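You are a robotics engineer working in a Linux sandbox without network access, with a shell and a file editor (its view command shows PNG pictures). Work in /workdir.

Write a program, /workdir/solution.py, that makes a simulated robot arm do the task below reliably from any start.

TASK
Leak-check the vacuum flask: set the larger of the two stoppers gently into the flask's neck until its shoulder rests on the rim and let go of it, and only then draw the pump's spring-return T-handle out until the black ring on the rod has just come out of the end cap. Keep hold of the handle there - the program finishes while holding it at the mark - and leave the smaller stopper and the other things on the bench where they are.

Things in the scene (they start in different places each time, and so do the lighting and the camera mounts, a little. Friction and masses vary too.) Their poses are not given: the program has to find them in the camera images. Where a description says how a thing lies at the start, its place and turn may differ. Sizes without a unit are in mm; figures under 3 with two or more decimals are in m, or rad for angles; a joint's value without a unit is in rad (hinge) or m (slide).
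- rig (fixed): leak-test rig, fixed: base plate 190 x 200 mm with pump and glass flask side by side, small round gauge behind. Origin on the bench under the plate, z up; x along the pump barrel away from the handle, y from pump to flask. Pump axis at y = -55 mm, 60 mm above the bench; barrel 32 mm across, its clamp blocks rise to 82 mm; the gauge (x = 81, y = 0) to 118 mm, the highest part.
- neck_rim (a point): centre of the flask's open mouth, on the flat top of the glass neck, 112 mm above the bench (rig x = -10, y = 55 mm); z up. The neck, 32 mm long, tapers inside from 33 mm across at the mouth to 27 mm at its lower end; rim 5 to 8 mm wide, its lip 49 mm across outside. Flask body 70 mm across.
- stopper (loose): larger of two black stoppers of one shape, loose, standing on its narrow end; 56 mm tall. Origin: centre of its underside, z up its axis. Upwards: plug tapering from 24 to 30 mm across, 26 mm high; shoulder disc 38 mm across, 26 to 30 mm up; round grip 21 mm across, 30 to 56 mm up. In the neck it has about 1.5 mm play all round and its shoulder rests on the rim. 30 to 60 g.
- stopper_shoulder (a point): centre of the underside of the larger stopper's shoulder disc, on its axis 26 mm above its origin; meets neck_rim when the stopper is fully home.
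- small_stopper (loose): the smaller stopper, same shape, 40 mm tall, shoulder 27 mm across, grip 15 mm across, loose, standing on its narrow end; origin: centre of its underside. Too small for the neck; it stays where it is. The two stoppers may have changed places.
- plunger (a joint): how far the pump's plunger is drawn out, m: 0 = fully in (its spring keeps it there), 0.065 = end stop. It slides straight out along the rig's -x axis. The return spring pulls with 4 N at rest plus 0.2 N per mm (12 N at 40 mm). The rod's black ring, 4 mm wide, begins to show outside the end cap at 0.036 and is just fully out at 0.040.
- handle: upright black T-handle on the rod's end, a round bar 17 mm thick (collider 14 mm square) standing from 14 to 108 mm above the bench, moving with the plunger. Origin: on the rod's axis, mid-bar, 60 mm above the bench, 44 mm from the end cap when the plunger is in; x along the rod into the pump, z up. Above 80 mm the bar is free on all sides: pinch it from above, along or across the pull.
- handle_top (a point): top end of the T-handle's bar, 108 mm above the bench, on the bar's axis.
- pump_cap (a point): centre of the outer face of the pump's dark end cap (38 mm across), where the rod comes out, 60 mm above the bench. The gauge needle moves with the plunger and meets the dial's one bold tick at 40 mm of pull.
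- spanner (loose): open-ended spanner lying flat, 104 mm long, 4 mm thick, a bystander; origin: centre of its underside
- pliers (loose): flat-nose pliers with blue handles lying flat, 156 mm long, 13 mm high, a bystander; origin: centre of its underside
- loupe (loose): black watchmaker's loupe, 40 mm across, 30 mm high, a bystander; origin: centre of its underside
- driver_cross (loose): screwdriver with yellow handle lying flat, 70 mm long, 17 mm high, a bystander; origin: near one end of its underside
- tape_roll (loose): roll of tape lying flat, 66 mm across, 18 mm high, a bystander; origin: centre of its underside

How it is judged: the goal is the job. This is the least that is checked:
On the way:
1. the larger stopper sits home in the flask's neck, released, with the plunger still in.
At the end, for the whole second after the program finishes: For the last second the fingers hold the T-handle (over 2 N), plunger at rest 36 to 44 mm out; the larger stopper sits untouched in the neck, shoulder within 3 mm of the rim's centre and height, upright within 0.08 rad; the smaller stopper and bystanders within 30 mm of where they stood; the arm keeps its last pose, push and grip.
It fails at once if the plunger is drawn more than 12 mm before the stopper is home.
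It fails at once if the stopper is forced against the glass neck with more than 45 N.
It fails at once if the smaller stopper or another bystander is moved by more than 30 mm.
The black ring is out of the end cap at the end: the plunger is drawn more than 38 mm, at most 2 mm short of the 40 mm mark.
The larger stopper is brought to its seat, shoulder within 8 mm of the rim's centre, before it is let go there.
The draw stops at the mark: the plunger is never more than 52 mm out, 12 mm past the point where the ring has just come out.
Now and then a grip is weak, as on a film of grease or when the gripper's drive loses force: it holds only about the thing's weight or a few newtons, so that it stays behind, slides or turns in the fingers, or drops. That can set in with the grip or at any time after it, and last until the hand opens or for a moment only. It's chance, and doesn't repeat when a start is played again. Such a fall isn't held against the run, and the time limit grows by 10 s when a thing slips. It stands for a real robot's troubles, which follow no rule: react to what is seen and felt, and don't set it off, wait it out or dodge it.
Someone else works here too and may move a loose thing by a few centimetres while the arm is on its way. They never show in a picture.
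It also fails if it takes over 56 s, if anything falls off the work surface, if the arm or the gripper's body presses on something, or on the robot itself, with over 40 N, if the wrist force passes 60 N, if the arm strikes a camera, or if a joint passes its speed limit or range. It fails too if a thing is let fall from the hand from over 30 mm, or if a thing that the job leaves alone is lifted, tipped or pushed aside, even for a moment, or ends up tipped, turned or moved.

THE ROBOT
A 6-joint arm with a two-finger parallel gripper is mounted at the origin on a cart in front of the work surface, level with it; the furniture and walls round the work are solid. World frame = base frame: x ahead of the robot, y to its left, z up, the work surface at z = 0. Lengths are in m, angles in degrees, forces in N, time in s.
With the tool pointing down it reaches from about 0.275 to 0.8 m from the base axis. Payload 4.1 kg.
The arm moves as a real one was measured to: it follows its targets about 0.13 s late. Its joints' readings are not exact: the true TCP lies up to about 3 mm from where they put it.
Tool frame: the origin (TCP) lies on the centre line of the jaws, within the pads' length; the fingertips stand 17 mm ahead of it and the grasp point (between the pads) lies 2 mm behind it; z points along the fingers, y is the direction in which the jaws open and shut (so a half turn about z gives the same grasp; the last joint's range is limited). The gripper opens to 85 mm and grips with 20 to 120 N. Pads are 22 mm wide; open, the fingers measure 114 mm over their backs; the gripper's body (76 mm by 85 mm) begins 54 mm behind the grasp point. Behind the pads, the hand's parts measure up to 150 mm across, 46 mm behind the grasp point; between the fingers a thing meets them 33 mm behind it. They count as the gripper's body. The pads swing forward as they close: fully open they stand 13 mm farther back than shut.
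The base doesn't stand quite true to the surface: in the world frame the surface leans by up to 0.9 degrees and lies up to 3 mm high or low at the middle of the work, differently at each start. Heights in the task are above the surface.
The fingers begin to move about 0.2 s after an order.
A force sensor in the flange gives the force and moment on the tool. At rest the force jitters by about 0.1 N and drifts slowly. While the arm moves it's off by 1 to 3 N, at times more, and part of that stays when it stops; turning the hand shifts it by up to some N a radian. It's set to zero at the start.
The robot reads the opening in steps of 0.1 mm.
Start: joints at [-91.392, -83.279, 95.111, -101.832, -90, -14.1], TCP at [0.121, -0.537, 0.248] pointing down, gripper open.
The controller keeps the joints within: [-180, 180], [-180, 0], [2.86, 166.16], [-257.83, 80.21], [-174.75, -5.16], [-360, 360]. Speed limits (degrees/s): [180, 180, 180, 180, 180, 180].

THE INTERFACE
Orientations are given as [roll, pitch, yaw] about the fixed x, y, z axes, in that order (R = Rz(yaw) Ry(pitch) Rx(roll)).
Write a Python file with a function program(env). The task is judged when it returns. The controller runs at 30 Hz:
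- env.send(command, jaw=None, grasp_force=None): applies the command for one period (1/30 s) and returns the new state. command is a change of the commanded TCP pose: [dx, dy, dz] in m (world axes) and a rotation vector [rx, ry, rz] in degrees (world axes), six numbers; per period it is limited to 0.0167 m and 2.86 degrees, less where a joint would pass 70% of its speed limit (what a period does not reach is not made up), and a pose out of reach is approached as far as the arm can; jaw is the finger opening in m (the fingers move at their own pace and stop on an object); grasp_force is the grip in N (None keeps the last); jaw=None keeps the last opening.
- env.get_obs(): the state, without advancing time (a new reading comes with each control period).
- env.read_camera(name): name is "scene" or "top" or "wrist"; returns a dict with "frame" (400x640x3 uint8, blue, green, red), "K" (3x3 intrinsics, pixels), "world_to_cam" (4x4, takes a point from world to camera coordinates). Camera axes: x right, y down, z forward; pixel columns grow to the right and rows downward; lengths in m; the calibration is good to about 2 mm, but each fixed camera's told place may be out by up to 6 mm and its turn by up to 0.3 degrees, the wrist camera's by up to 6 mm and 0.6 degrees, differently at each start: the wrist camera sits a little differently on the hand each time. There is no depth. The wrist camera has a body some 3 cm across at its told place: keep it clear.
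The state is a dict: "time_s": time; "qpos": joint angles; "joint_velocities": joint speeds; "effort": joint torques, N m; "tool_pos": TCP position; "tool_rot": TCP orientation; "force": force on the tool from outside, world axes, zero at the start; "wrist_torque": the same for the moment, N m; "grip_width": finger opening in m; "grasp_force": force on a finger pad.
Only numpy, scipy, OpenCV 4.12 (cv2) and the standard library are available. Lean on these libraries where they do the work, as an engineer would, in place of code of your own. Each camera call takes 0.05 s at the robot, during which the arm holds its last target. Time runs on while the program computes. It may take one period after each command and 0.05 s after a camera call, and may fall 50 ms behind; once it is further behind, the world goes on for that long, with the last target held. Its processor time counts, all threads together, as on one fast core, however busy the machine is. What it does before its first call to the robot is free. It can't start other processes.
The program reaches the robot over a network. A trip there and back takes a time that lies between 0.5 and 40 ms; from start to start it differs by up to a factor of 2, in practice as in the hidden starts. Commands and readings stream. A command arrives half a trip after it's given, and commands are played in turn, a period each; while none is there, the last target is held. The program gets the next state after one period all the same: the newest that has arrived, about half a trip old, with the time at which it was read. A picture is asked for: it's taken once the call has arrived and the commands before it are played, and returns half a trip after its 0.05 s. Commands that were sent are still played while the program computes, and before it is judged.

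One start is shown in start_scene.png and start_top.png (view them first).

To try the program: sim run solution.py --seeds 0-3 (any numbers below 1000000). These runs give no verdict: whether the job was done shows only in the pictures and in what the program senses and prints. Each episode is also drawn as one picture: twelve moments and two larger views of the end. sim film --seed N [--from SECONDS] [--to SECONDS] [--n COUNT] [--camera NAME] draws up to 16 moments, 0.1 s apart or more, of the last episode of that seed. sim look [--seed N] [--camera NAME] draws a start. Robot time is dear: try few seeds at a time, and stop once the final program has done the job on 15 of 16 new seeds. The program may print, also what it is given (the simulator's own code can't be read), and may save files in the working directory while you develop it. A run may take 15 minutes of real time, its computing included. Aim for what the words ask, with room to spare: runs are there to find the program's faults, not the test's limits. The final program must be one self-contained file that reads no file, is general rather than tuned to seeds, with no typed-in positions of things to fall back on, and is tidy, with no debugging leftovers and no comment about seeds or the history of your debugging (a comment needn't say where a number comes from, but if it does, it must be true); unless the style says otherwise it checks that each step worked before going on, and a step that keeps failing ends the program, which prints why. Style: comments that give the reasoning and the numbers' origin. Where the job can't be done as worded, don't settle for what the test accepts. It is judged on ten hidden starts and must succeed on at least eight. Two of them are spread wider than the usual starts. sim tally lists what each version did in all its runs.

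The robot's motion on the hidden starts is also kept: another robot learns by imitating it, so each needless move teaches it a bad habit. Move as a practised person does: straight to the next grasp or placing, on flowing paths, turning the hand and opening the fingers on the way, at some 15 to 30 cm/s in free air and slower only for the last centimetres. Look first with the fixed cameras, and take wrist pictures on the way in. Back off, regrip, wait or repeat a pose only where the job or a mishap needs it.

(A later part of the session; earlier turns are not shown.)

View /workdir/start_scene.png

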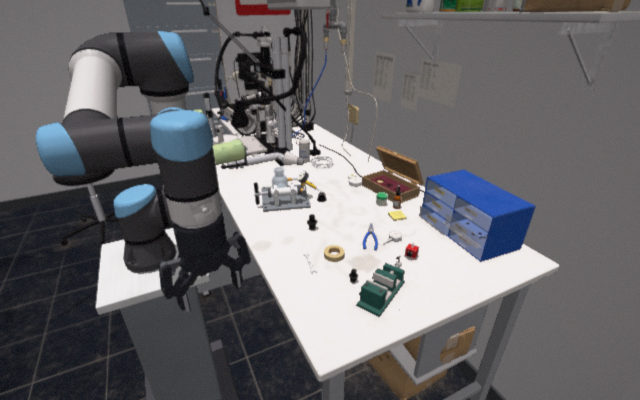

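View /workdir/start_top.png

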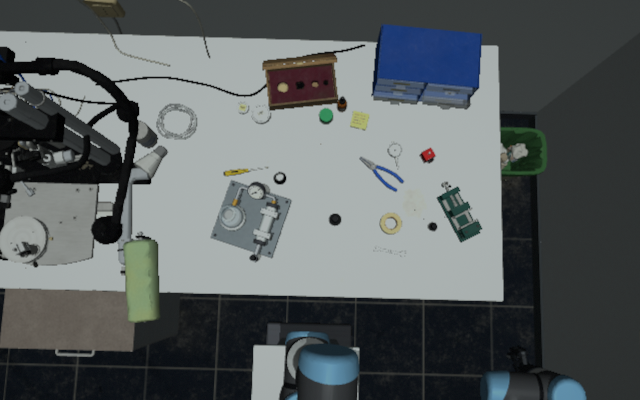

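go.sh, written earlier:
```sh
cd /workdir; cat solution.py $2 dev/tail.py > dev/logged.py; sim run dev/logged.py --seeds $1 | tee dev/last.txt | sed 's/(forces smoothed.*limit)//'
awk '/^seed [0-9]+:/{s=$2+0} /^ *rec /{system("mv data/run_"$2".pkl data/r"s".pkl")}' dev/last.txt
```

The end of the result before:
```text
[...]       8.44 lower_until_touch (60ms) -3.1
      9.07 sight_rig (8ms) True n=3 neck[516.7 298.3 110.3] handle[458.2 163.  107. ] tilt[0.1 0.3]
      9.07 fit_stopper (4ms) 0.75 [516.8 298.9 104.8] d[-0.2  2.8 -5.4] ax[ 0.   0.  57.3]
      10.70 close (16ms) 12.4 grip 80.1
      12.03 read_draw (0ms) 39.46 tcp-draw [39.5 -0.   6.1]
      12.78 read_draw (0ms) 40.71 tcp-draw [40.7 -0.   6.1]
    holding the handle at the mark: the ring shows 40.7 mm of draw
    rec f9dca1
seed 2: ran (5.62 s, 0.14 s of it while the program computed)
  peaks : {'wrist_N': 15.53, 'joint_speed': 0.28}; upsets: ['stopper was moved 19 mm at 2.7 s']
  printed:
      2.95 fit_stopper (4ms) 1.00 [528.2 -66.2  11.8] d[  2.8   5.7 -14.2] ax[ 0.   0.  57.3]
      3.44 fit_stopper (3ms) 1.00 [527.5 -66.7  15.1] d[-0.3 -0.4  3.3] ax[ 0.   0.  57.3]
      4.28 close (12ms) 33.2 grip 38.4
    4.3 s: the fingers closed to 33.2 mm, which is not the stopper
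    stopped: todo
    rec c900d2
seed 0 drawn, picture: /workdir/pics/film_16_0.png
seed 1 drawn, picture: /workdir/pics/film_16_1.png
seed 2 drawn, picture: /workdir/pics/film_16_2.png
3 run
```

```bash
cd /workdir; cat > dev/t2.py <<'E'
import sys,time,pickle;sys.path.insert(0,'/workdir')
import solution as S_
from solution import *
np.set_printoptions(precision=2,suppress=True,linewidth=170)
class Env:
    def __init__(s,d):s.d=d
    def read_camera(s,n):return s.d[n]
    def get_obs(s):return s.d['obs']
d=pickle.load(open('data/s0.pkl','rb'));pics,_=pickle.load(open('data/survey.pkl','rb'))
e=Env(d);S=Survey(e,find_rig(View(d['top'])))
def look(i): e.d={'wrist':pics[i],'obs':pics[i]['obs']};return S.look()
for i in (4,6,8,9): print(S.sight_rig(look(i)),S.rig[:3,3]*1e3,len(S.sightings[-1][1]))
V=[look(i) for i in (0,1,2,3,5,6)]
st=Stopper(np.array([.4813,-.1145,.026]),UP)
P0=S_.STOPPER_PARTS.copy()
D=np.stack([np.cos(t:=np.linspace(0,2*np.pi,1440)),np.sin(t)])
for it in range(3):
    E=[]
    for v in V:
        p,n=outline(v,st);ed,cl=find_edges(v,v.project(p),n,6 if it==0 else 3);E.append(ed[cl])
    def res(x):
        S_.STOPPER_PARTS[:]=P0+x[3:15].reshape(3,2,2)*MM
        P=stopper_parts(Stopper(x[:3]*MM,UP))
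        return np.r_[np.concatenate([((ed@D)[:,None]-(v.project(P)@D).max(1)).max(2).min(1)+x[15] for v,ed in zip(V,E)]),x[3:15]*np.tile([.05,W],6),x[15]*WB]
    for W,WB in ((.5,.01),(50,.01),(.5,100),(50,100)):
        s=least_squares(res,np.r_[st.shoulder/MM,np.zeros(13)],loss='soft_l1',f_scale=.5)
        if it==2:print(s.x[:3],(S_.STOPPER_PARTS/MM).ravel(),s.x[15],s.fun.std())
    st=Stopper(s.x[:3]*MM,UP)
ims=[]
for v in V:
    o=v.project(st.shoulder)-50;k=5
    im=cv2.warpAffine((255*(v.frame/140.).clip(0,1)**.6).astype('u1'),np.array([[k,0,-k*o[0]],[0,k,-k*o[1]]]),(500,500),flags=cv2.INTER_CUBIC)
    for p in v.project(outline(v,st)[0]):cv2.circle(im,tuple(((p-o)*k).astype(int)),1,(0,0,255),-1)
    ims.append(im)
cv2.imwrite('pics/a.png',np.vstack([np.hstack(ims[:3]),np.hstack(ims[3:])]))
E
python3 dev/t2.py
cat > dev/tr.py <<'E'
import sys,pickle,numpy as np,cv2
np.set_printoptions(precision=1,suppress=True,linewidth=170)
ev=pickle.load(open(f'data/r{sys.argv[1]}.pkl','rb'))
if len(sys.argv)>2:
  a,b=map(float,sys.argv[2:4]);k=int(sys.argv[4])
  for e in [e for e in ev if e[0]=='send' and a<=e[1]['time_s']<=b][::k]:
    o=e[1];print('%.2f'%o['time_s'],o['tool_pos']*1e3,o['force'],'%.1f %.1f'%(o['grip_width']*1e3,o['grasp_force']))
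ims=[cv2.putText((255*(e[1]['frame']/max(np.percentile(e[1]['frame'],99),60)).clip(0,1)**.7).astype('u1'),'%.2f'%e[3]['time_s'],(5,20),0,.6,(0,0,255),2) for e in ev if e[0]=='cam'][3:]
ims+= [0*ims[0]]*(-len(ims)%3)
cv2.imwrite('pics/b.png',cv2.resize(np.vstack([np.hstack(ims[i:i+3]) for i in range(0,len(ims),3)]),None,fx=.8,fy=.8,interpolation=cv2.INTER_AREA))
E
python3 dev/tr.py 1 7.2 8.9 1;python3 dev/tr.py 1 10.2 13 3
```

View /workdir/pics/a.png

View /workdir/pics/b.png

```text
True [633.38  45.14  -0.7 ] 3
True [634.1   46.04   3.11] 4
True [633.92  45.46   3.31] 3
True [633.84  45.55   3.43] 4
7.21 [517.1 297.2 172.8] [-0.3  0.3 -0.4] 19.7 52.1
7.24 [517.1 297.3 170.7] [ 0.2  0.3 -1. ] 19.7 52.1
7.28 [517.2 297.4 168.6] [ 0.9 -0.3 -0.5] 19.7 52.1
7.31 [517.2 297.4 166.6] [-0.3  0.5  0.8] 19.7 52.1
7.34 [517.2 297.5 164.6] [-0.1  0.8  0.3] 19.7 52.1
7.38 [517.2 297.5 162.6] [0.1 0.2 0.5] 19.7 52.1
7.41 [517.2 297.5 160.6] [-0.1  0.   0.6] 19.7 52.1
7.44 [517.2 297.5 158.6] [-0.4  1.3  0.2] 19.7 52.1
7.47 [517.2 297.5 156.6] [0.4 0.7 1. ] 19.7 52.1
7.51 [517.2 297.5 154.6] [ 0.1 -0.1  0.9] 19.7 52.1
7.54 [517.2 297.5 152.6] [-0.3  0.8  0. ] 19.7 52.1
7.58 [517.2 297.5 150.7] [0.2 0.5 0.3] 19.7 52.1
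7.61 [517.2 297.5 148.7] [ 0.2  1.1 -1. ] 19.7 52.1
7.64 [517.2 297.5 146.9] [0.5 0.1 0.3] 19.7 52.1
7.67 [517.2 297.5 145.2] [ 0.9 -0.2 -0.1] 19.7 52.1
7.71 [517.1 297.5 143.7] [1.  0.9 0.2] 19.7 52.1
7.74 [517.2 297.5 142.4] [ 0.7 -0.   1.4] 19.7 52.1
7.78 [517.2 297.5 141.2] [0.7 0.5 0.7] 19.7 52.1
7.81 [517.1 297.5 140.2] [0.6 1.  0.4] 19.7 52.1
7.84 [517.1 297.5 139.5] [0.  1.5 0. ] 19.7 52.1
7.88 [517.1 297.5 138.9] [ 0.9  0.8 -0.5] 19.7 52.1
7.91 [517.1 297.5 138.4] [ 0.6  0.3 -0.1] 19.7 52.1
7.94 [517.2 297.5 138. ] [1.  0.1 0.5] 19.7 52.1
7.97 [517.2 297.5 137.6] [1.4 0.3 0.4] 19.7 52.1
8.01 [517.2 297.5 137.3] [0.8 0.6 0.5] 19.7 52.1
8.04 [517.2 297.5 136.9] [0.5 0.1 0.4] 19.7 52.1
8.07 [517.2 297.5 136.6] [0.4 1.1 0.7] 19.7 52.1
8.11 [517.2 297.5 136.3] [0.7 0.6 0.4] 19.7 52.1
8.14 [517.2 297.5 136. ] [0.9 1.  0.8] 19.7 52.1
8.18 [517.2 297.5 135.6] [0.9 1.  0.8] 19.7 52.1
8.21 [517.2 297.5 135.3] [ 0.6  1.3 -0.2] 19.7 52.1
8.24 [517.2 297.5 135. ] [0.2 1.2 0. ] 19.7 52.1
8.28 [517.2 297.5 134.7] [-0.3  0.7  0.1] 19.7 52.1
8.31 [517.2 297.5 134.3] [0.1 0.8 0.5] 19.7 52.1
8.34 [517.2 297.5 134. ] [1.  0.  0.1] 19.7 52.1
8.38 [517.2 297.5 133.7] [-0.1  0.3  1.5] 19.7 52.4
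8.41 [517.2 297.5 133.5] [-1.6 -0.2  6.4] 19.7 53.9
8.44 [517.3 297.5 133.4] [-3.6 -1.   9.6] 19.7 54.9
8.47 [517.3 297.6 133.3] [-4.6 -1.9 13.1] 19.7 55.8
8.51 [517.3 297.5 133.3] [-4.7 -2.  12.6] 19.7 55.5
8.54 [517.3 297.6 133.4] [-3.3 -0.7  7.4] 19.7 54.1
8.57 [517.2 297.6 133.5] [-2.4 -0.8  4.9] 19.7 53.4
8.61 [517.2 297.5 133.5] [-1.7  0.   3.9] 19.7 53.1
8.64 [517.2 297.5 133.6] [-1.6 -0.   3.3] 19.7 52.9
8.68 [517.2 297.6 133.6] [-1.3  0.1  3. ] 19.7 52.9
8.71 [517.3 297.6 133.6] [-0.1  0.3  0.9] 22.1 0.1
8.74 [517.3 297.6 133.6] [0.2 0.7 0.8] 26.8 0.0
8.78 [517.2 297.6 133.5] [-0.   0.9  0.3] 31.7 0.0
8.81 [517.2 297.5 133.5] [0.3 1.3 0.8] 36.7 0.0
8.84 [517.2 297.5 133.5] [0.3 0.8 0.7] 39.7 0.0
8.88 [517.1 297.5 133.9] [0.  0.7 0.3] 40.0 0.0
10.20 [457.3 162.8 116.4] [1.  0.9 0.9] 40.0 0.0
10.30 [457.2 162.7 107.6] [ 2.1  0.  -0.3] 40.0 0.0
10.40 [457.2 162.7 102.6] [ 1.1  0.7 -0. ] 37.6 0.0
10.50 [457.1 162.7 100.6] [1.2 1.2 0.6] 22.9 0.0
10.60 [457.8 162.9 100.6] [4.9 3.3 5.9] 12.4 80.1
10.70 [457.8 162.8 100.6] [4.4 3.3 6.8] 12.4 80.1
10.80 [457.8 162.9 100.6] [4.8 3.4 6.1] 12.4 80.1
10.90 [457.  162.6 100.6] [6.1 3.9 6.5] 12.4 80.1
11.00 [454.3 161.7 100.6] [6.7 3.4 5. ] 12.4 79.9
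11.10 [449.5 160.1 100.6] [7.1 4.6 4.5] 12.4 79.9
11.20 [443.6 158.2 100.7] [8.3 5.  4.5] 12.4 79.8
11.30 [437.4 156.1 100.7] [9.8 6.3 3.4] 12.4 79.7
11.40 [431.2 154.1 100.8] [11.4  5.9  2.7] 12.4 79.7
11.50 [425.9 152.4 100.9] [11.7  6.3  2.9] 12.4 79.6
11.60 [422.5 151.2 100.9] [11.3  7.1  2.8] 12.4 79.7
11.70 [421.1 150.8 101. ] [11.6  6.2  3.4] 12.4 79.8
11.80 [420.8 150.7 101. ] [11.9  6.5  3.5] 12.4 79.8
11.90 [420.7 150.6 101. ] [11.9  6.7  3.8] 12.4 79.8
12.09 [420.7 150.6 101. ] [12.2  6.3  3.9] 12.4 79.8
12.19 [420.6 150.6 101. ] [12.1  6.7  4. ] 12.4 79.8
12.29 [420.2 150.5 101. ] [12.3  6.8  4.6] 12.4 79.8
12.39 [419.8 150.3 101. ] [12.5  6.3  4. ] 12.4 79.8
12.49 [419.6 150.3 101. ] [12.   6.8  5. ] 12.4 79.8
12.59 [419.5 150.3 101. ] [12.2  7.4  4.9] 12.4 79.8
12.69 [419.5 150.2 101. ] [11.9  7.2  5.4] 12.4 79.8
Traceback (most recent call last):
  File "/workdir/dev/t2.py", line 20, in <module>
    p,n=outline(v,st);ed,cl=find_edges(v,v.project(p),n,6 if it==0 else 3);E.append(ed[cl])
                            ~~~~~~~~~~^^^^^^^^^^^^^^^^^^^^^^^^^^^^^^^^^^^^
  File "/workdir/solution.py", line 219, in find_edges
    profile = sum(sample(view.grey, lines + k * along) for k in (-1, 0, 1)) / 3
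              ~~~^^^^^^^^^^^^^^^^^^^^^^^^^^^^^^^^^^^^^^^^^^^^^^^^^^^^^^^^^^
  File "/workdir/solution.py", line 219, in <genexpr>
    profile = sum(sample(view.grey, lines + k * along) for k in (-1, 0, 1)) / 3
                  ~~~~~~^^^^^^^^^^^^^^^^^^^^^^^^^^^^^^
  File "/workdir/solution.py", line 178, in sample
    return cv2.remap(image, flat, None, cv2.INTER_LINEAR, borderMode=border).reshape(grid.shape[:-1])
           ~~~~~~~~~^^^^^^^^^^^^^^^^^^^^^^^^^^^^^^^^^^^^^^^^^^^^^^^^^^^^^^^^
cv2.error: OpenCV(4.12.0) /io/opencv/modules/imgproc/src/imgwarp.cpp:1703: error: (-215:Assertion failed) !_map1.empty() in function 'remap'
```

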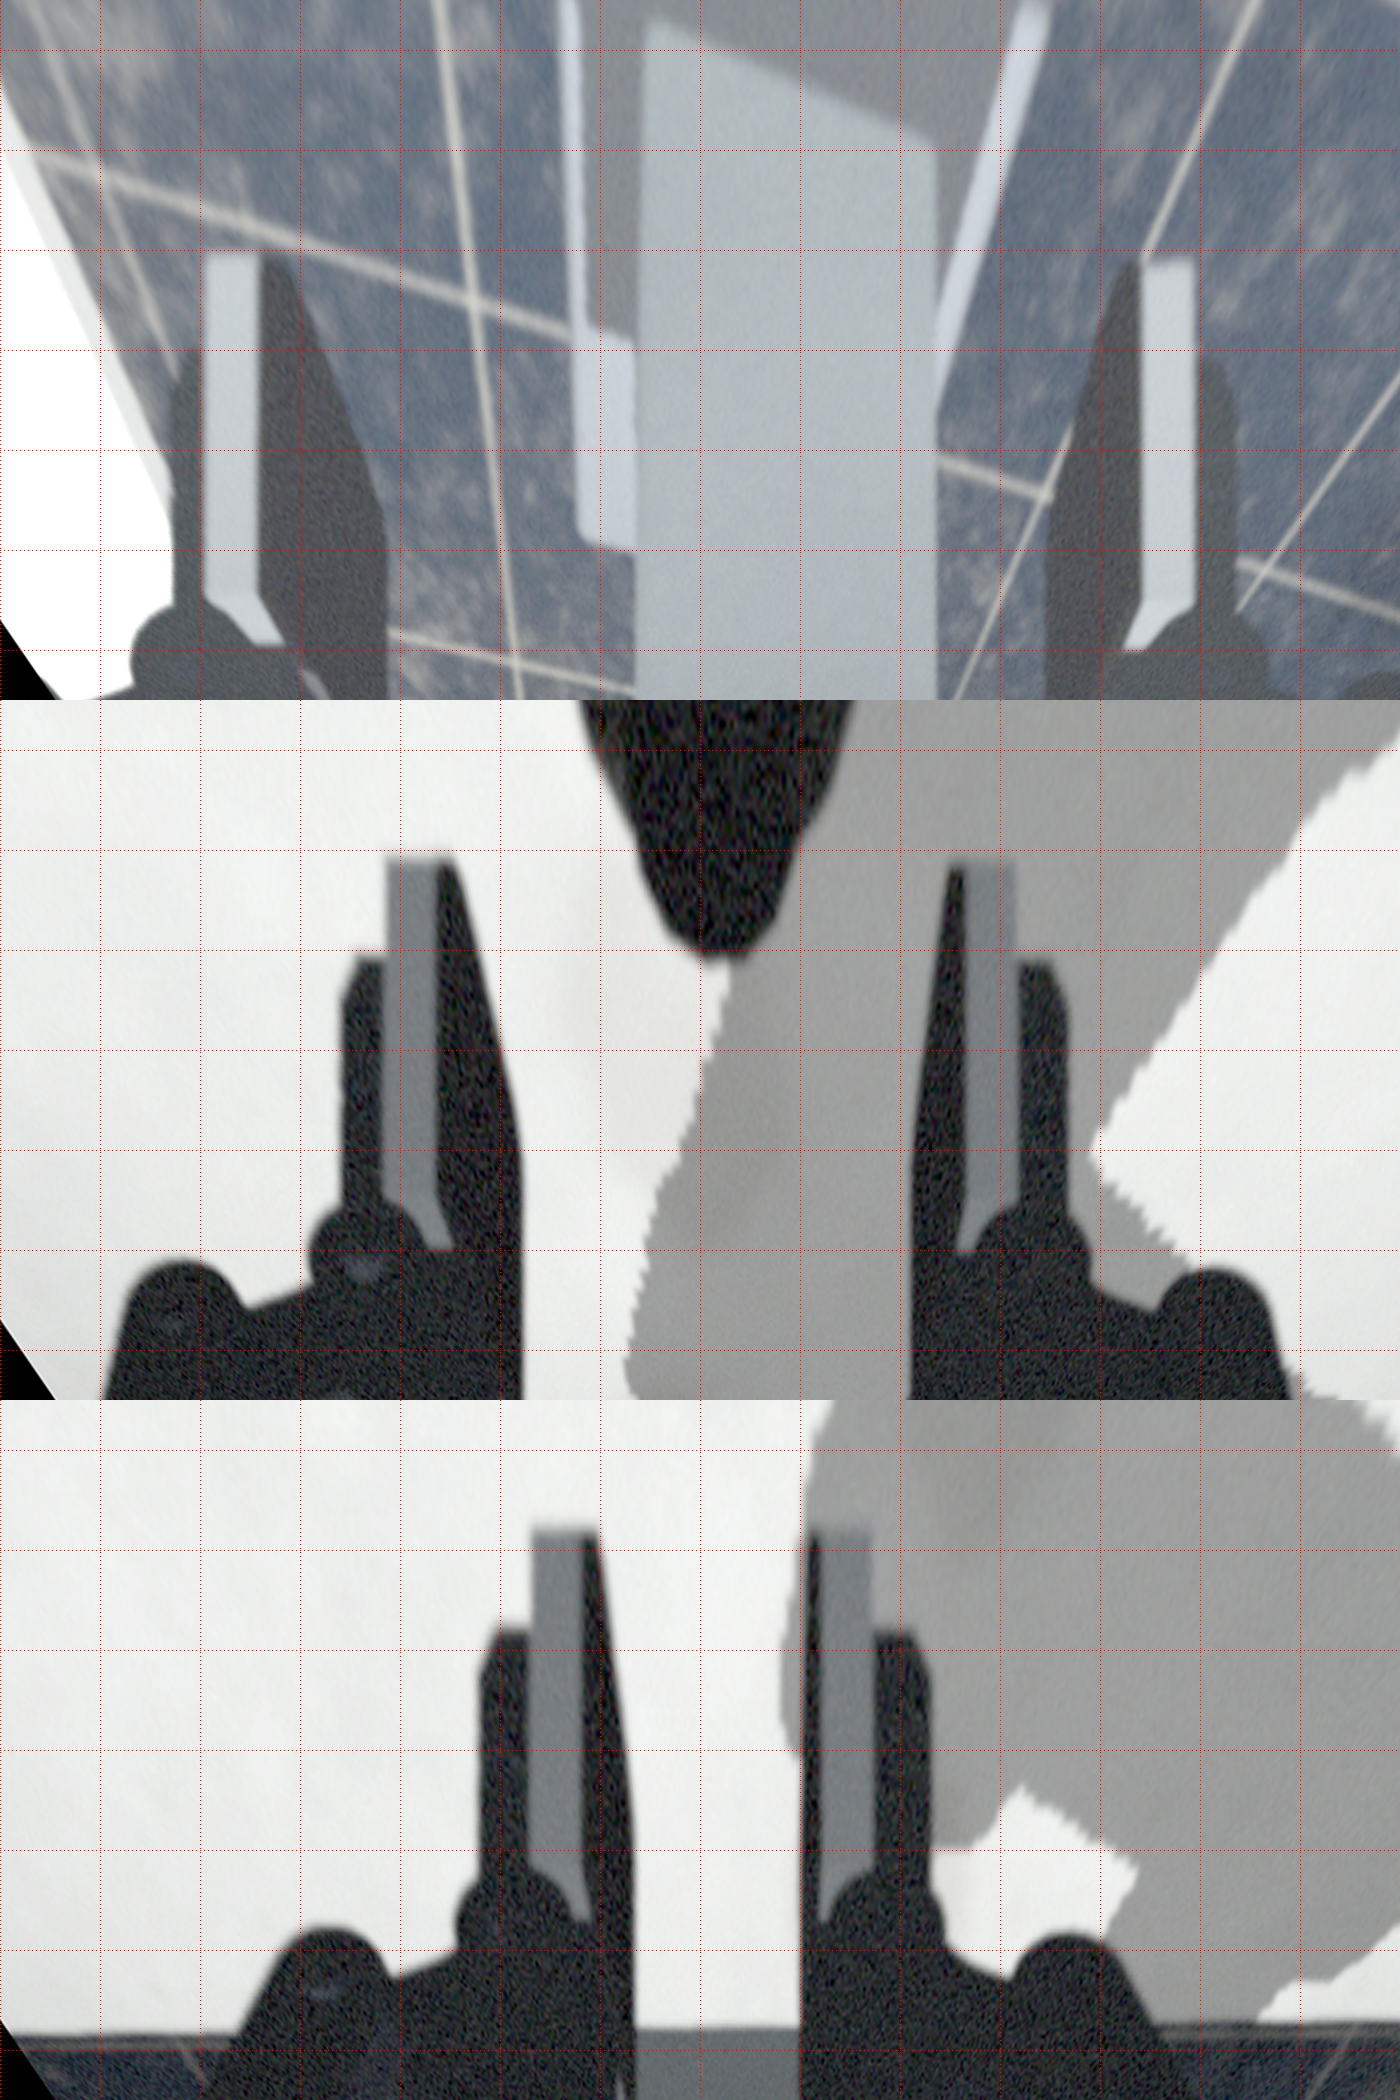

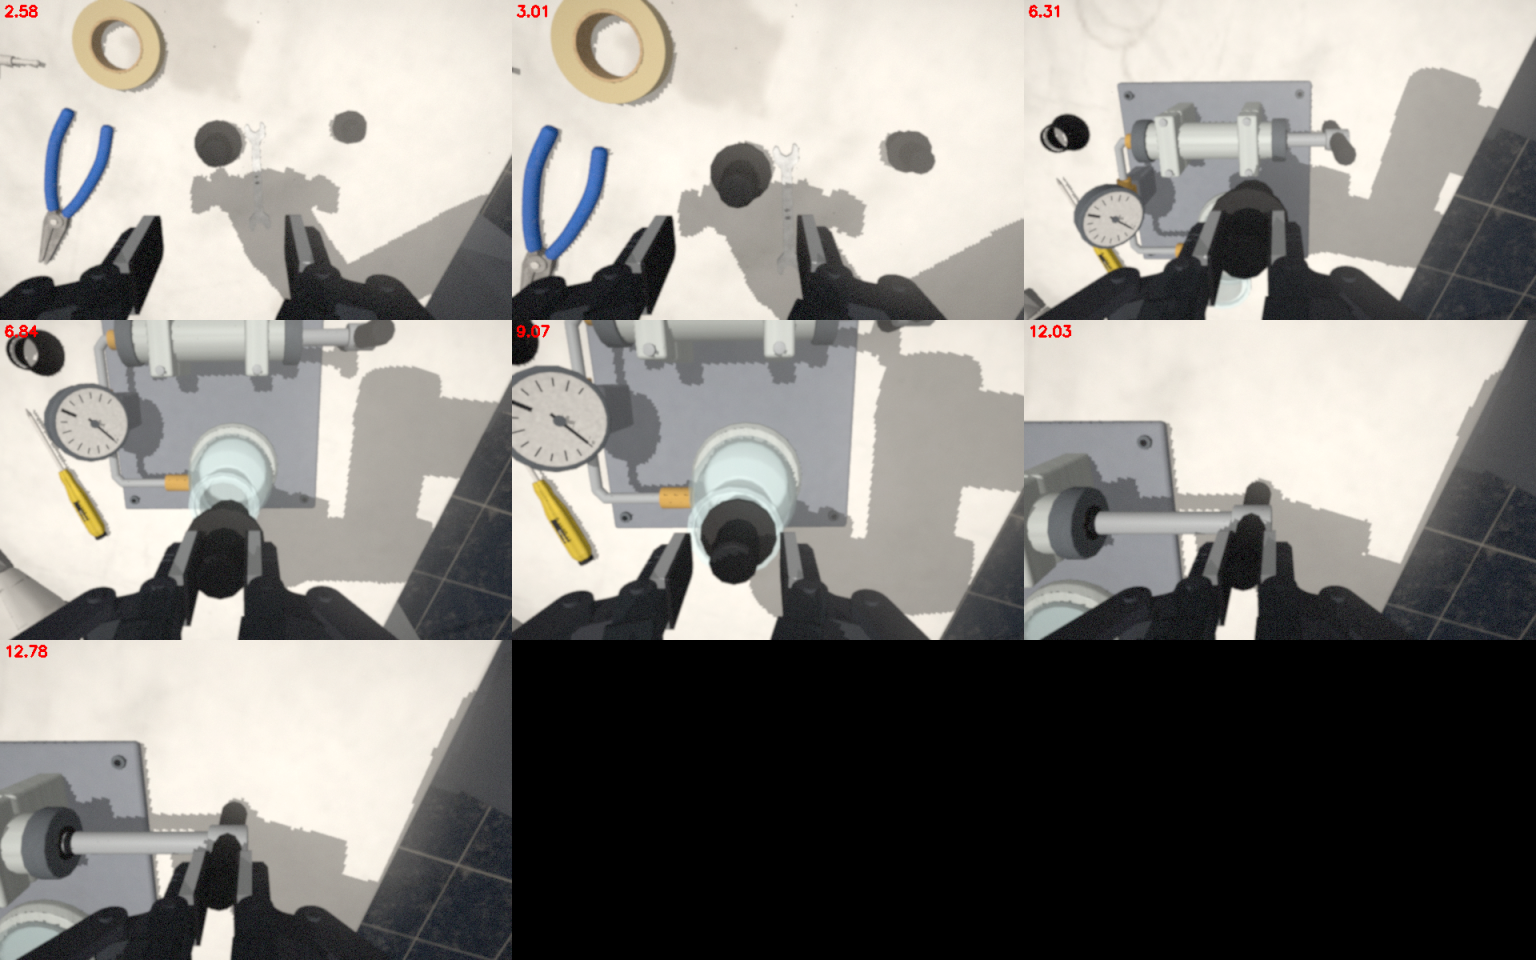

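```bash
cd /workdir; sed -i 's/^V=.*/V=[look(i) for i in (0,1,2,3)]\nfor ev in [x for x in pickle.load(open("data\/r0.pkl","rb")) if x[0]=="cam"][3:5]: e.d={"wrist":ev[1],"obs":ev[3]};V.append(S.look())/' dev/t2.py; python3 dev/t2.py
```

View /workdir/pics/a.png

```text
True [633.38  45.14  -0.7 ] 3
True [634.1   46.04   3.11] 4
True [633.92  45.46   3.31] 3
True [633.84  45.55   3.43] 4
[ 480.14 -114.88   26.4 ] [ 11.44 -25.43  15.     0.    18.67   0.76  18.71   3.61  10.5    4.    10.03  28.89] 0.32377013760407947 0.3266971058061023
[ 480.14 -114.88   25.81] [ 11.11 -26.    15.     0.    18.41   0.    18.79   4.    10.5    4.     9.84  30.  ] 0.37459360664487135 0.34577601602478925
[ 480.14 -114.88   26.44] [ 11.27 -25.33  15.     0.    18.49   0.75  18.53   3.52  10.5    4.     9.87  28.81] 0.00030364097629245247 0.3323432699623368
[ 480.14 -114.88   25.58] [ 10.79 -26.    15.15  -0.    18.11   0.    18.63   4.    10.5    4.     9.74  30.  ] 0.000329225173858106 0.3508206012194467
```

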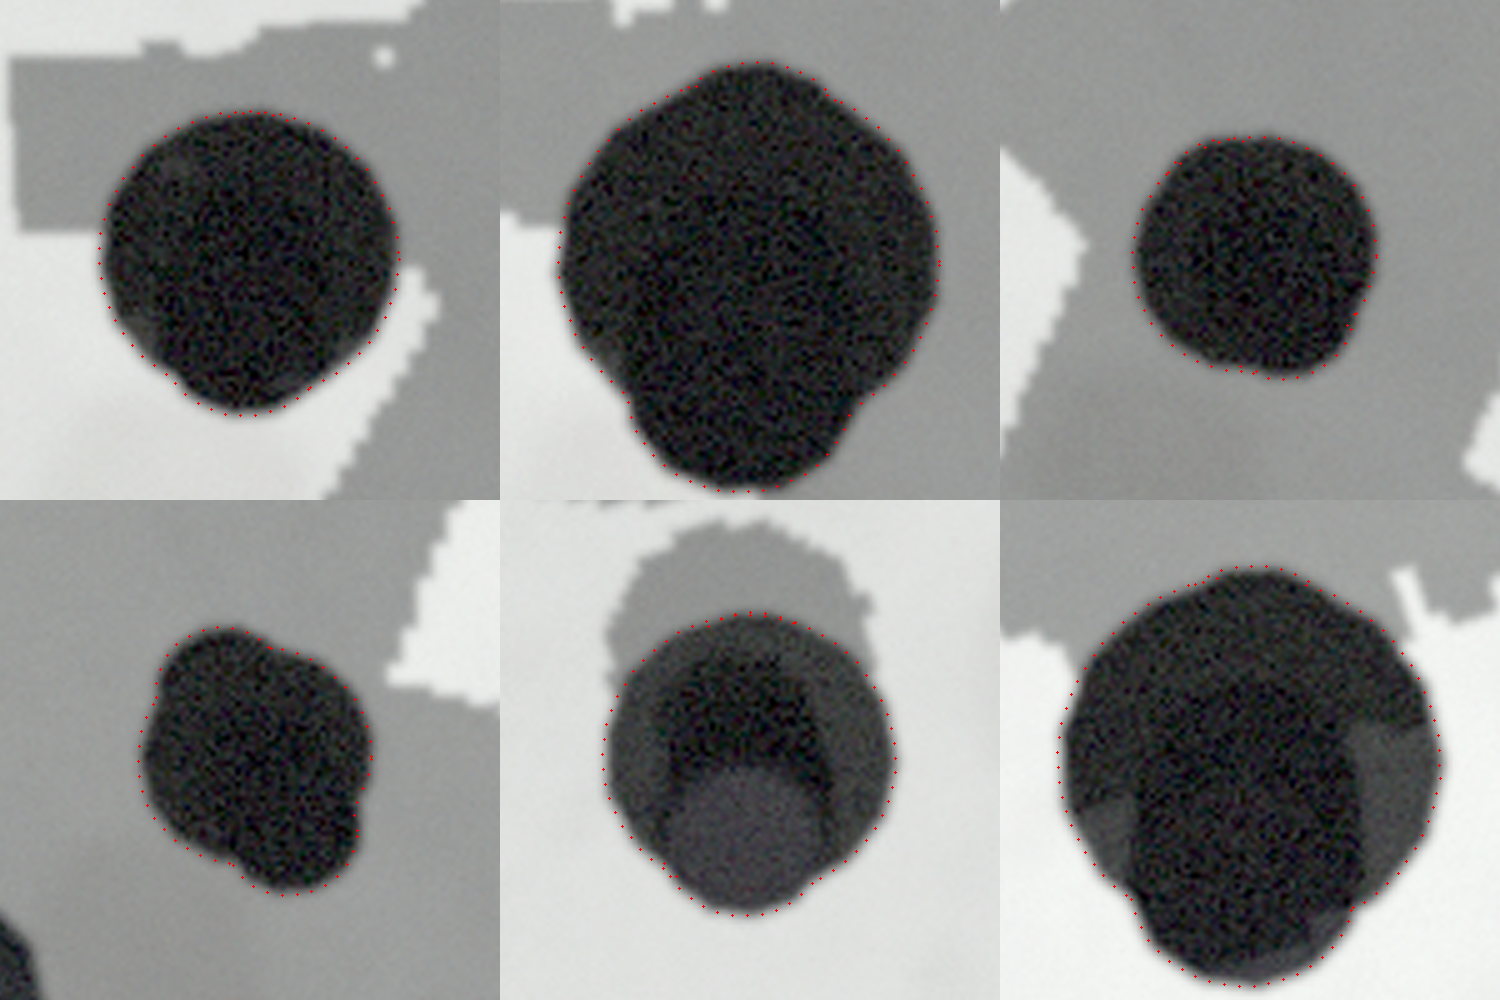

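```bash
cd /workdir; python3 - <<'E'
s=open('solution.py').read()
def rep(a,b):
    global s
    assert s.count(a)==1,a
    s=s.replace(a,b)
def between(a,b,new):
    global s
    i=s.index(a);j=s.index(b,i);s=s[:i]+new+s[j:]
between("# Stopper (task sheet)","PLUG_LENGTH =",'''# The stopper's plug, disc and grip, each two (radius, height over the shoulder) circles.
# Fitted to wrist pictures: facets and chamfers leave the outline 0.5 mm inside the sheet's sizes.
STOPPER_PARTS = np.array([[[11.3, -25.3], [14.6, 0]], [[18.5, 0.7], [18.5, 3.5]],
                          [[10.1, 4], [9.9, 28.8]]]) * MM
''')
rep("FAST = 0.28","""STOPPER_SQUEEZE = 20   # ample for 0.6 N of weight, and lets the stopper slide if it is forced
HANDLE_SQUEEZE = 80    # several times the spring's 12 N, which tries to open the jaws

FAST = 0.28""")
between("def dark_things","def find_rig",'''def dark_things(view, count):
    """Places within reach where something dark of about the stopper's size is seen."""
    pixels = bench_pixels(view, PLUG_LENGTH)
    spots = dark_spots(sample(view.log, pixels), 13 * MM / CELL)
    spots[(np.linalg.norm(BENCH, axis=-1) > 0.82) | ~view.shows(pixels)] = 0
    return BENCH[0, 0] + CELL * peaks(spots, 0.05, count)[0]


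''')
between("def plan_view","def dark_things",'''def bench_pixels(view, z):
    """Where the BENCH grid, raised to height z, is in the picture."""
    return view.project(np.dstack([BENCH, np.full(BENCH.shape[:2], z)]))


''')
rep("plan_view(top, top.frame[..., 2].astype(np.float32), PLATE_CENTRE[2])","sample(top.frame[..., 2].astype(np.float32), bench_pixels(top, PLATE_CENTRE[2]))")
rep("plan_view(top, top.grey, PLUG_LENGTH)","sample(top.grey, bench_pixels(top, PLUG_LENGTH))")
rep("def find_standing_stopper(top, scene):","def find_standing_stopper(top, scene, places):")
rep("for place in dark_things(top, 12):","for place in places:")
rep("""        self.stopper = find_standing_stopper(top, scene)
""","""        things = dark_things(top, 14)
        self.stopper = find_standing_stopper(top, scene, things)
        self.others = things[np.linalg.norm(things - self.stopper.shoulder[:2], axis=1) > 25 * MM]
""")
between("    def settle(","    def halt(",'''    def settle(self, watch=None):
        """Let the lagging arm come to rest."""
        for _ in range(self.WINDOW + 15):
            before = self.position
            self.follow([self.target], watch)
            if np.allclose(self.command, self.target) and np.linalg.norm(self.position - before) < 0.1 * MM:
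                return

''')
rep("self.arm.settle(watch, within=5 * MM)","self.arm.settle(watch)")
rep("arm.settle(self.watch_handle, within=0.2 * MM)","arm.settle(self.watch_handle)")
rep('GRIP_WIDTH, 40)','GRIP_WIDTH, STOPPER_SQUEEZE)');rep('BAR_WIDTH, 80)','BAR_WIDTH, HANDLE_SQUEEZE)')
rep("4 mm off its disc","5 mm off its disc");rep("DISC_THICKNESS + 4 * MM","DISC_THICKNESS + 5 * MM")
between("    def carry_to_neck","    def view_rig_from_above",'''    def gate_pose(self):
        """The stopper upright with its tip 15 mm above the neck."""
        return self.placing_pose(self.on_rig(NECK) + (PLUG_LENGTH + 15 * MM) * UP, self.work_yaw())

    def carry_to_neck(self):
        """One arc up and over the rig, corrected by a picture on the way."""
        arm, planned = self.arm, self.gate_pose()
        far = np.linalg.norm(planned[:2] - arm.target[:2])
        crest = shifted(planned, min(55 * MM, far) * UP)  # takes the tip well over the 118 mm gauge
        lift = np.r_[arm.target[:2], crest[2], arm.target[3:]]
        path = arm.path(lift, lift, crest, crest, planned, end_speed=0.05)
        # With the target 50 mm short of the neck the camera has most of the plate in view.
        split = np.argmax(np.linalg.norm(path[:, :3] - crest[:3], axis=1) < 50 * MM)
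        arm.follow(path[:split], self.watch_stopper)
        view = self.survey.look()
        self.survey.sight_rig(view)
        self.sight_held(view)
        rest = path[split:]
        correction = np.linspace(0, 1, len(rest))[:, None] * (self.gate_pose() - planned)
        arm.follow(rest + correction, self.watch_stopper)

    def line_up(self):
        """Last look at rig and stopper; what is left of the error is taken out on the way down."""
        for _ in range(TRIES):
            view = self.survey.look()
            sighted = self.survey.sight_rig(view)
            self.sight_held(view)
            error = self.gate_pose() - self.arm.target
            if sighted and np.linalg.norm(error[:2]) < 4 * MM and error[2] < 10 * MM and abs(error[4]) < 5:
                return
            if not sighted:
                self.view_rig_from_above(self.watch_stopper)
            self.arm.move(self.gate_pose(), watch=self.watch_stopper)
        raise GiveUp("the stopper can't be lined up with the neck")

''')
between("    def lower_until_touch","    # ---- the pump",'''    def lower_until_touch(self, goal, creep):
        """Lower the stopper by feel, creeping from `creep` above `goal` to 8 mm below it.

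        Returns the height above the goal at which it touched, or None if it never did.
        """
        arm = self.arm
        history = deque(arm.forces, 14)
        given_way = np.zeros(3)
        over = shifted(goal, 0.9 * (arm.target[2] - goal[2]) * UP)
        # Contact builds some 15 N per mm, so a touch at 10 mm/s is stopped at about 13 N.
        for poses, speed in (([over, over, shifted(goal, creep * UP)], 0.045),
                             ([shifted(goal, -8 * MM * UP)], 0.01)):
            for pose in arm.path(*poses, speed=speed, end_speed=0.01):
                arm.follow([shifted(pose, given_way)], self.watch_stopper)
                # The sensor's offset wanders on the move, so compare with a moment ago.
                push = arm.force(1) - np.median(list(history)[:-3], axis=0)
                history.append(arm.force(1))
                if np.linalg.norm(push[:2]) > max(5, push[2]):  # the neck's wall
                    given_way[:2] += 0.3 * MM * unit(push[:2])
                if push[2] > max(5, np.linalg.norm(push[:2])) or np.linalg.norm(push) > 20:
                    arm.halt()
                    return arm.position[2] - goal[2]
        return None

    def seat_stopper(self):
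        arm = self.arm
        for _ in range(TRIES):
            self.line_up()
            touch = self.lower_until_touch(self.placing_pose(self.on_rig(NECK), arm.target[3]), 3 * MM)
            if touch is not None and touch < 4 * MM:
                break
            # An early touch or none: a stopper that slid in the fingers may be home all the same.
            view = self.survey.look()
            self.sight_held(view)
            if self.is_home(carried(view.hand, self.held)):
                break
            arm.move(self.gate_pose(), speed=0.1, watch=self.watch_stopper)
        else:
            raise GiveUp("the stopper won't go into the neck")
        arm.release(HANDLE_JAW)
        arm.move(backed(arm.target, 45 * MM), end_speed=0.15)
        view = self.survey.look()
        self.survey.sight_rig(view)
        self.stopper = Stopper(self.on_rig(NECK), UP)
        if self.sight_stopper(view, 10 * MM) is None or not self.is_home(self.stopper):
            raise Mishap("the stopper is not seen home in the neck")

    # ---- after a mishap

    def floor_at(self, place):
        """Height of what a thing would rest on: the rig's plate or the bench."""
        local = apply(np.linalg.inv(self.survey.rig), np.r_[place[:2], 0]) - PLATE_CENTRE
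        return self.survey.rig[2, 3] + PLATE_CENTRE[2] * np.all(np.abs(local[:2]) < PLATE_HALF)

    def new_dark_things(self, view, count):
        """Dark things other than those that were on the bench at the start."""
        return [place for place in dark_things(view, count)
                if np.all(np.linalg.norm(self.others - place, axis=1) > 20 * MM)]

    def search(self, view):
        """Look for the stopper anywhere in a wrist view: in the neck, standing or lying."""
        tilts = 0.15 * np.eye(3)[:2]
        guesses = [(*match_stopper(view, Stopper(self.on_rig(NECK), UP), 12 * MM), tilts)]
        for place in self.new_dark_things(view, 6):
            floor = self.floor_at(place)
            guesses.append((*match_stopper(view, standing(place, floor), 15 * MM), ()))
            guesses += [(*match_stopper(view, s, 15 * MM), rolling_turns(s)) for s in lying(place, floor)]
        found = []
        for likeness, guess, turns in sorted(guesses, key=lambda g: -g[0])[:5]:
            agreement, stopper = fit_stopper(view, guess, 8 * MM * np.eye(3), turns)
            # The smaller stopper has the same shape, but would seem to lie far below the bench.
            if likeness > 0.7 and agreement > 0.6 and abs(stopper.shoulder[2] - guess.shoulder[2]) < 18 * MM:
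                found.append((likeness + agreement, stopper))
        if found:
            self.stopper = max(found, key=lambda f: f[0])[1]
        return bool(found)

    def find_stopper_again(self):
        """Look from here, then from above the last known place, then wherever the top camera hints."""
        arm = self.arm
        arm.release(STOPPER_JAW)

        def search_from(place, height):
            over = np.r_[place[:2], height, self.work_yaw(), 0]
            rise = np.r_[arm.target[:2], height, arm.target[3:]]
            arm.move(rise, rise, over)
            arm.settle()
            return self.search(self.survey.look())

        last = self.stopper.shoulder
        if not (self.search(self.survey.look()) or search_from(last, 0.24)):
            hints = self.new_dark_things(View(self.env.read_camera("top")), 16)
            hints.sort(key=lambda place: np.linalg.norm(place - last[:2]))
            if not any(search_from(place, 0.22) for place in hints[:3]):
                raise GiveUp("the stopper can't be found again")
        # A stopper on its side may still be rolling.
        for _ in range(12):
            if is_upright(self.stopper):
                return
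            arm.follow([arm.target] * 5)
            view = self.survey.look()
            moved = self.sight_stopper(view)
            if moved is None:
                self.search(view)
            elif moved < 2 * MM:
                return

    def stand_stopper_up(self):
        """Right a stopper that was picked off its side, and set it down for the usual grasp."""
        arm = self.arm
        goal = self.roomiest([self.placing_pose(self.free_spot, yaw_of(heading(arm.target[3] + turn), self.work_yaw()))
                              for turn in (0, 30, -30, 60, -60, 90, -90)])
        hover = shifted(goal, 15 * MM * UP)
        height = hover[2] + min(0.17, 0.04 + np.linalg.norm(goal[:2] - arm.target[:2]))
        lift, crest = (np.r_[pose[:2], height, pose[3:]] for pose in (arm.target, hover))
        arm.move(lift, lift, crest, crest, hover, watch=self.watch_stopper)
        self.sight_held(self.survey.look())
        if self.lower_until_touch(self.placing_pose(self.free_spot, goal[3]), 5 * MM) is None:
            raise GiveUp("the bench isn't felt under the stopper")
        arm.release(STOPPER_JAW)
        arm.move(backed(arm.target, 60 * MM), end_speed=0.15)

''')
rep("def sight_stopper(self, view):","def sight_stopper(self, view, reach=70 * MM):")
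rep("match_stopper(view, before, 70 * MM)","match_stopper(view, before, reach)")
rep("(0.3 * UP, 0.05 * unit(np.cross(UP, before.axis)))","rolling_turns(before)")
rep('''# ---------------------------------------------------------------- the bench from''','''def rolling_turns(stopper):
    """A lying stopper's heading is free, while its shape all but fixes its slope."""
    return 0.3 * UP, 0.03 * unit(np.cross(UP, stopper.axis))


# ---------------------------------------------------------------- the bench from''')
rep("""        # The jaws centre""","""        if is_upright(self.stopper) and self.stopper.shoulder[2] < 2 * PLUG_LENGTH:
            self.free_spot = self.stopper.shoulder
        # The jaws centre""")
rep("fingers; returns how far its tip moved.","fingers.")
rep("""        if agreement < 0.6 or moved < 2 * MM:
            return 0.0
        self.held = seen
        return moved
""","""        # Little of the outline shows past the fingers, so under 2 mm at the tip is only noise.
        if agreement > 0.6 and moved > 2 * MM:
            self.held = seen
""")
rep("arm, target = self.arm, DRAW\n","arm, target = self.arm, DRAW + MM  # the arm gives about 1 mm under the spring's 12 N\n")
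rep('''        raise GiveUp("todo")
''','''        """Ease the plunger home before letting go, so that it doesn't snap back."""
        arm = self.arm
        if arm.jaw == 0:
            arm.move(self.handle_pose(MM), speed=0.07)
            arm.release(HANDLE_JAW)
        else:  # bumped on the way in
            arm.move(backed(arm.target, 60 * MM), end_speed=0.15)
            self.view_rig_from_above()
''')
rep("def grip_handle(self, first):","def grip_handle(self):");rep("self.grip_handle(first=not attempt)","self.grip_handle()")
rep("""        for attempt in range(TRIES):
            try:
                self.grip_h""","""        for _ in range(TRIES):
            try:
                self.grip_h""")
rep("""        above = np.r_[grasp[:2], arm.target[2], grasp[3:]]
        arm.move(above, above, backed(grasp, 30 * MM), end_speed=0.13)
        arm.move(grasp, speed=0.13, watch=self.bump_guard())
""","""        if arm.target[2] > grasp[2] + 30 * MM:  # otherwise the fingers are round the bar already
            above = np.r_[grasp[:2], arm.target[2], grasp[3:]]
            arm.move(above, above, backed(grasp, 30 * MM), end_speed=0.13)
            arm.move(grasp, speed=0.13, watch=self.bump_guard())
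""")
open('solution.py','w').write(s)
E
bash dev/go.sh 2-7
```

```text
seed 2: ran (13.06 s, 0.17 s of it while the program computed)
  peaks : {'wrist_N': 13.52, 'joint_speed': 0.28}; upsets: ['stopper was moved 19 mm at 2.7 s']
  printed:
      2.98 fit_stopper (3ms) 1.00 [526.4 -69.1  21.6] d[ 0.9  2.4 -4.4] ax[ 0.   0.  57.3]
      3.40 fit_stopper (5ms) 1.00 [526.1 -69.7  22.8] d[-0.   0.4  1.2] ax[ 0.   0.  57.3]
      4.33 close (19ms) 20.1 grip 21.0
      5.67 sight_rig (8ms) True n=3 neck[590.2 189.  112.4] handle[466.7 108.7 108.7] tilt[0.1 0.1]
      5.67 fit_stopper (2ms) 0.98 [565.8  75.3 201.5] d[0.  0.1 0.9] ax[-0.1 -0.2 57.3]
      6.23 sight_rig (16ms) True n=2 neck[589.9 187.7 113.8] handle[466.  108.  108.8] tilt[-0.3 -0.1]
      6.23 fit_stopper (2ms) 0.98 [591.1 180.  179.6] d[0.  0.1 0.7] ax[-0.  -0.1 57.3]
      7.90 lower_until_touch (64ms) -2.09
      8.53 sight_rig (25ms) True n=3 neck[590.6 187.8 114.8] handle[466.2 108.9 109.6] tilt[-0.3 -0.3]
      8.53 fit_stopper (3ms) 0.84 [590.  187.8 113.1] d[ 0.3  1.1 -1.7] ax[ 0.   0.  57.3]
      10.16 close (16ms) 12.1 grip 81.4
      11.35 read_draw (0ms) 41.6 tcp-draw [40.6 -0.1  6.4]
      11.74 read_draw (0ms) 41.1 tcp-draw [40.1 -0.1  6.4]
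    holding the handle at the mark: the ring shows 41.1 mm of draw
    rec c900d2
seed 3: ran (13.22 s, 0.09 s of it while the program computed)
  peaks : {'wrist_N': 13.39, 'joint_speed': 0.21}; upsets: ['stopper was moved 25 mm at 1.4 s']
  printed:
      2.22 fit_stopper (3ms) 1.00 [ 490.5 -321.8   20.1] d[-0.1  1.7 -5.9] ax[ 0.   0.  57.3]
      2.70 fit_stopper (6ms) 0.98 [ 490.5 -322.1   21.1] d[-0.1 -0.5  1. ] ax[ 0.   0.  57.3]
      3.63 close (17ms) 20.0 grip 22.8
      6.08 sight_rig (9ms) True n=3 neck[597.6 278.6 112.1] handle[525.6 150.  108.2] tilt[-0.4  0.3]
      6.08 fit_stopper (3ms) 0.92 [578.7 154.8 199.6] d[ 0.  -0.2  0.4] ax[ 0.1 -0.4 57.3]
      6.61 sight_rig (12ms) True n=3 neck[597.2 279.4 110.7] handle[524.7 151.2 106.3] tilt[-0.9  0.4]
      6.61 fit_stopper (2ms) 0.97 [596.5 261.3 176.2] d[ 0.  -0.1  0.2] ax[ 0.1 -0.3 57.3]
      8.57 lower_until_touch (67ms) -4.2
      9.16 sight_rig (9ms) True n=3 neck[596.7 279.5 110.5] handle[524.3 151.2 105.4] tilt[-1.1  0.2]
      9.16 fit_stopper (3ms) 0.90 [597.8 279.3 111.2] d[-0.  -0.6  0.8] ax[ 0.   0.  57.3]
      10.76 close (15ms) 12.3 grip 80.7
      11.91 read_draw (0ms) 40.36 tcp-draw [40.6 -0.2  6.5]
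    holding the handle at the mark: the ring shows 40.4 mm of draw
    rec 4e13ca
seed 4: ran (15.74 s, 0.75 s of it while the program computed)
  peaks : {'wrist_N': 12.87, 'joint_speed': 0.52}
  printed:
      2.98 fit_stopper (7ms) 0.97 [ 636.7 -214.7   28.8] d[ 1.1 -0.1  2.8] ax[ 0.   0.  57.3]
      3.33 fit_stopper (7ms) 0.99 [ 636.8 -214.6   28.6] d[ 0.2  0.3 -0.2] ax[ 0.   0.  57.3]
      4.27 close (20ms) 20.0 grip 21.3
    4.6 s: the stopper slipped out of the fingers
      5.68 fit_stopper (3ms) 0.99 [ 637.  -214.3   28.3] d[ 0.7 -0.2  2.3] ax[ 0.   0.  57.3]
      5.68 fit_stopper (7ms) 0.33 [ 637.9 -214.8   32.9] d[ 4.6 -2.1 14.4] ax[-38.6  36.3 -21.7]
      5.68 fit_stopper (5ms) 0.28 [ 632.9 -212.6   22.4] d[ 1.5 -0.3  3.9] ax[-49.5  21.  -19.9]
      5.68 fit_stopper (3ms) 0.35 [ 636.6 -213.4   31.9] d[ 2.8 -0.4 13.4] ax[ 38.5 -36.8  21.1]
      5.68 fit_stopper (7ms) 0.35 [ 638.8 -215.5   33.7] d[ 4.4 -2.8 15.2] ax[-34.7  39.6 -22.5]
      5.98 fit_stopper (6ms) 1.00 [ 637.1 -214.5   28.7] d[0.3 0.1 0.4] ax[ 0.   0.  57.3]
      6.38 fit_stopper (3ms) 0.99 [ 637.1 -214.4   28.3] d[-0.1  0.2 -0.4] ax[ 0.   0.  57.3]
      7.31 close (18ms) 20.0 grip 22.7
      8.90 sight_rig (7ms) True n=5 neck[627.8 136.8 113.7] handle[502.6  59.2 110.3] tilt[0.1 0.3]
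      8.90 fit_stopper (4ms) 1.00 [625.9  16.1 200.8] d[-0.   0.2 -0.7] ax[ 0.1 -0.3 57.3]
      9.46 sight_rig (3ms) True n=3 neck[627.7 136.8 113.5] handle[502.6  58.9 110.6] tilt[0.3 0.4]
      9.46 fit_stopper (4ms) 0.98 [624.3 124.6 178.2] d[ 0.   0.2 -0.8] ax[-0.1 -0.2 57.3]
      10.96 lower_until_touch (64ms) -0.22
      11.59 sight_rig (10ms) True n=3 neck[627.9 136.7 113.7] handle[502.9  58.8 111.1] tilt[0.3 0.5]
      11.59 fit_stopper (7ms) 0.95 [627.6 136.7 113.5] d[ 0.   0.1 -0.2] ax[ 0.   0.  57.3]
      13.22 close (19ms) 12.3 grip 80.5
      14.43 read_draw (0ms) 41.19 tcp-draw [40.7 -0.1  6.5]
    holding the handle at the mark: the ring shows 41.2 mm of draw
    rec 396618
seed 5: ran (12.83 s, 0.17 s of it while the program computed)
  peaks : {'wrist_N': 12.94, 'joint_speed': 0.26}
  printed:
      1.99 fit_stopper (8ms) 1.00 [ 422.5 -397.    17.9] d[ 0.7  1.8 -8.1] ax[ 0.   0.  57.3]
      2.41 fit_stopper (3ms) 0.95 [ 422.3 -397.5   19.3] d[-0.3 -1.1  1.4] ax[ 0.   0.  57.3]
      3.34 close (17ms) 20.1 grip 21.2
      6.12 sight_rig (3ms) False n=0 neck[607.8 273.1 112. ] handle[493.8 179.8 108. ] tilt[0. 0.]
      6.12 fit_stopper (1ms) 0.98 [577.2 161.  197.9] d[ 0.   0.2 -0.3] ax[-0.1 -0.6 57.3]
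      6.64 sight_rig (19ms) True n=3 neck[607.  275.1 114.6] handle[494.3 180.3 109.8] tilt[-0.1 -0.3]
      6.64 fit_stopper (2ms) 0.96 [604.4 260.3 175.8] d[ 0.1  0.3 -0.5] ax[-0.1 -0.5 57.3]
      8.14 lower_until_touch (52ms) -0.59
      8.73 sight_rig (5ms) True n=3 neck[607.  275.4 114.8] handle[494.3 180.6 109.8] tilt[-0.1 -0.5]
      8.73 fit_stopper (7ms) 0.94 [607.  275.5 113.5] d[ 0.1 -0.1 -1.3] ax[ 0.   0.  57.3]
      10.33 close (16ms) 12.3 grip 80.6
      11.52 read_draw (0ms) 41.22 tcp-draw [40.6 -0.1  6.5]
    holding the handle at the mark: the ring shows 41.2 mm of draw
    rec 7f39ec
seed 6: ran (12.77 s, 0.15 s of it while the program computed)
  peaks : {'wrist_N': 16.24, 'joint_speed': 0.25}
  printed:
      2.56 fit_stopper (4ms) 1.00 [ 472.2 -185.    27.1] d[ 0.2 -0.   1.1] ax[ 0.   0.  57.3]
      2.92 fit_stopper (4ms) 0.97 [ 472.2 -185.1   27.7] d[0.  0.2 0.6] ax[ 0.   0.  57.3]
      3.85 close (16ms) 20.0 grip 22.5
      5.68 sight_rig (2ms) False n=0 neck[556.  232.8 112. ] handle[447.  133.7 108. ] tilt[0. 0.]
      5.68 fit_stopper (5ms) 0.97 [532.4 113.4 200.8] d[ 0.   0.2 -0.4] ax[ 0.   0.  57.3]
      6.25 sight_rig (16ms) True n=3 neck[553.2 241.5 113.9] handle[446.3 140.1 110.6] tilt[-0.1  0.5]
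      6.25 fit_stopper (5ms) 0.98 [553.9 222.1 177. ] d[ 0.1  0.5 -0.7] ax[-0.1 -0.7 57.3]
      6.51 sight_rig (7ms) True n=3 neck[553.  241.9 114. ] handle[446.  140.7 110.6] tilt[-0.2  0.5]
      6.51 fit_stopper (5ms) 0.98 [555.5 233.7 159.2] d[ 0.1  0.6 -0.8] ax[-0.1 -0.8 57.3]
      7.97 lower_until_touch (62ms) 0.58
      8.60 sight_rig (10ms) True n=3 neck[552.8 242.2 114.1] handle[445.6 141.  110.7] tilt[-0.2  0.5]
      8.60 fit_stopper (8ms) 0.95 [553.7 241.5 114.1] d[-0.1 -0.3 -0. ] ax[ 0.   0.  57.3]
      10.27 close (19ms) 12.4 grip 80.1
      11.46 read_draw (0ms) 40.73 tcp-draw [40.1  0.1  5.9]
    holding the handle at the mark: the ring shows 40.7 mm of draw
    rec 4d42db
seed 7: ran (13.04 s, 0.14 s of it while the program computed)
  peaks : {'wrist_N': 12.99, 'joint_speed': 0.27}
  printed:
      2.45 fit_stopper (3ms) 1.00 [ 456.6 -213.3   21.8] d[ 1.   2.1 -4.2] ax[ 0.   0.  57.3]
      2.84 fit_stopper (3ms) 1.00 [ 456.6 -213.6   22.5] d[0.1 0.2 0.8] ax[ 0.   0.  57.3]
      3.77 close (22ms) 20.0 grip 22.5
      6.01 sight_rig (7ms) True n=4 neck[610.7 299.7 114.5] handle[494.6 208.9 110.8] tilt[-0.   0.3]
      6.01 fit_stopper (5ms) 0.97 [583.8 186.6 200.3] d[0.  0.1 0.4] ax[-0.1 -0.7 57.3]
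      6.54 sight_rig (8ms) True n=3 neck[610.8 299.8 115.5] handle[494.3 209.6 110.3] tilt[-0.5 -0.1]
      6.54 fit_stopper (2ms) 0.97 [611.4 286.1 178.4] d[0.  0.2 0.2] ax[-0.2 -0.9 57.3]
      8.28 lower_until_touch (67ms) -2.58
      8.90 sight_rig (9ms) True n=3 neck[610.2 300.1 115.6] handle[493.8 209.9 109.9] tilt[-0.7 -0.2]
      8.90 fit_stopper (7ms) 0.90 [610.8 299.7 116. ] d[-0.2 -0.4  0.4] ax[ 0.   0.  57.3]
      10.53 close (20ms) 12.4 grip 80.2
      11.72 read_draw (0ms) 40.37 tcp-draw [40.4 -0.1  6.3]
    holding the handle at the mark: the ring shows 40.4 mm of draw
    rec c536eb
seed 2 drawn, picture: /workdir/pics/film_22_2.png
seed 3 drawn, picture: /workdir/pics/film_22_3.png
seed 4 drawn, picture: /workdir/pics/film_22_4.png
seed 5 drawn, picture: /workdir/pics/film_22_5.png
seed 6 drawn, picture: /workdir/pics/film_22_6.png
seed 7 drawn, picture: /workdir/pics/film_22_7.png
6 run
```

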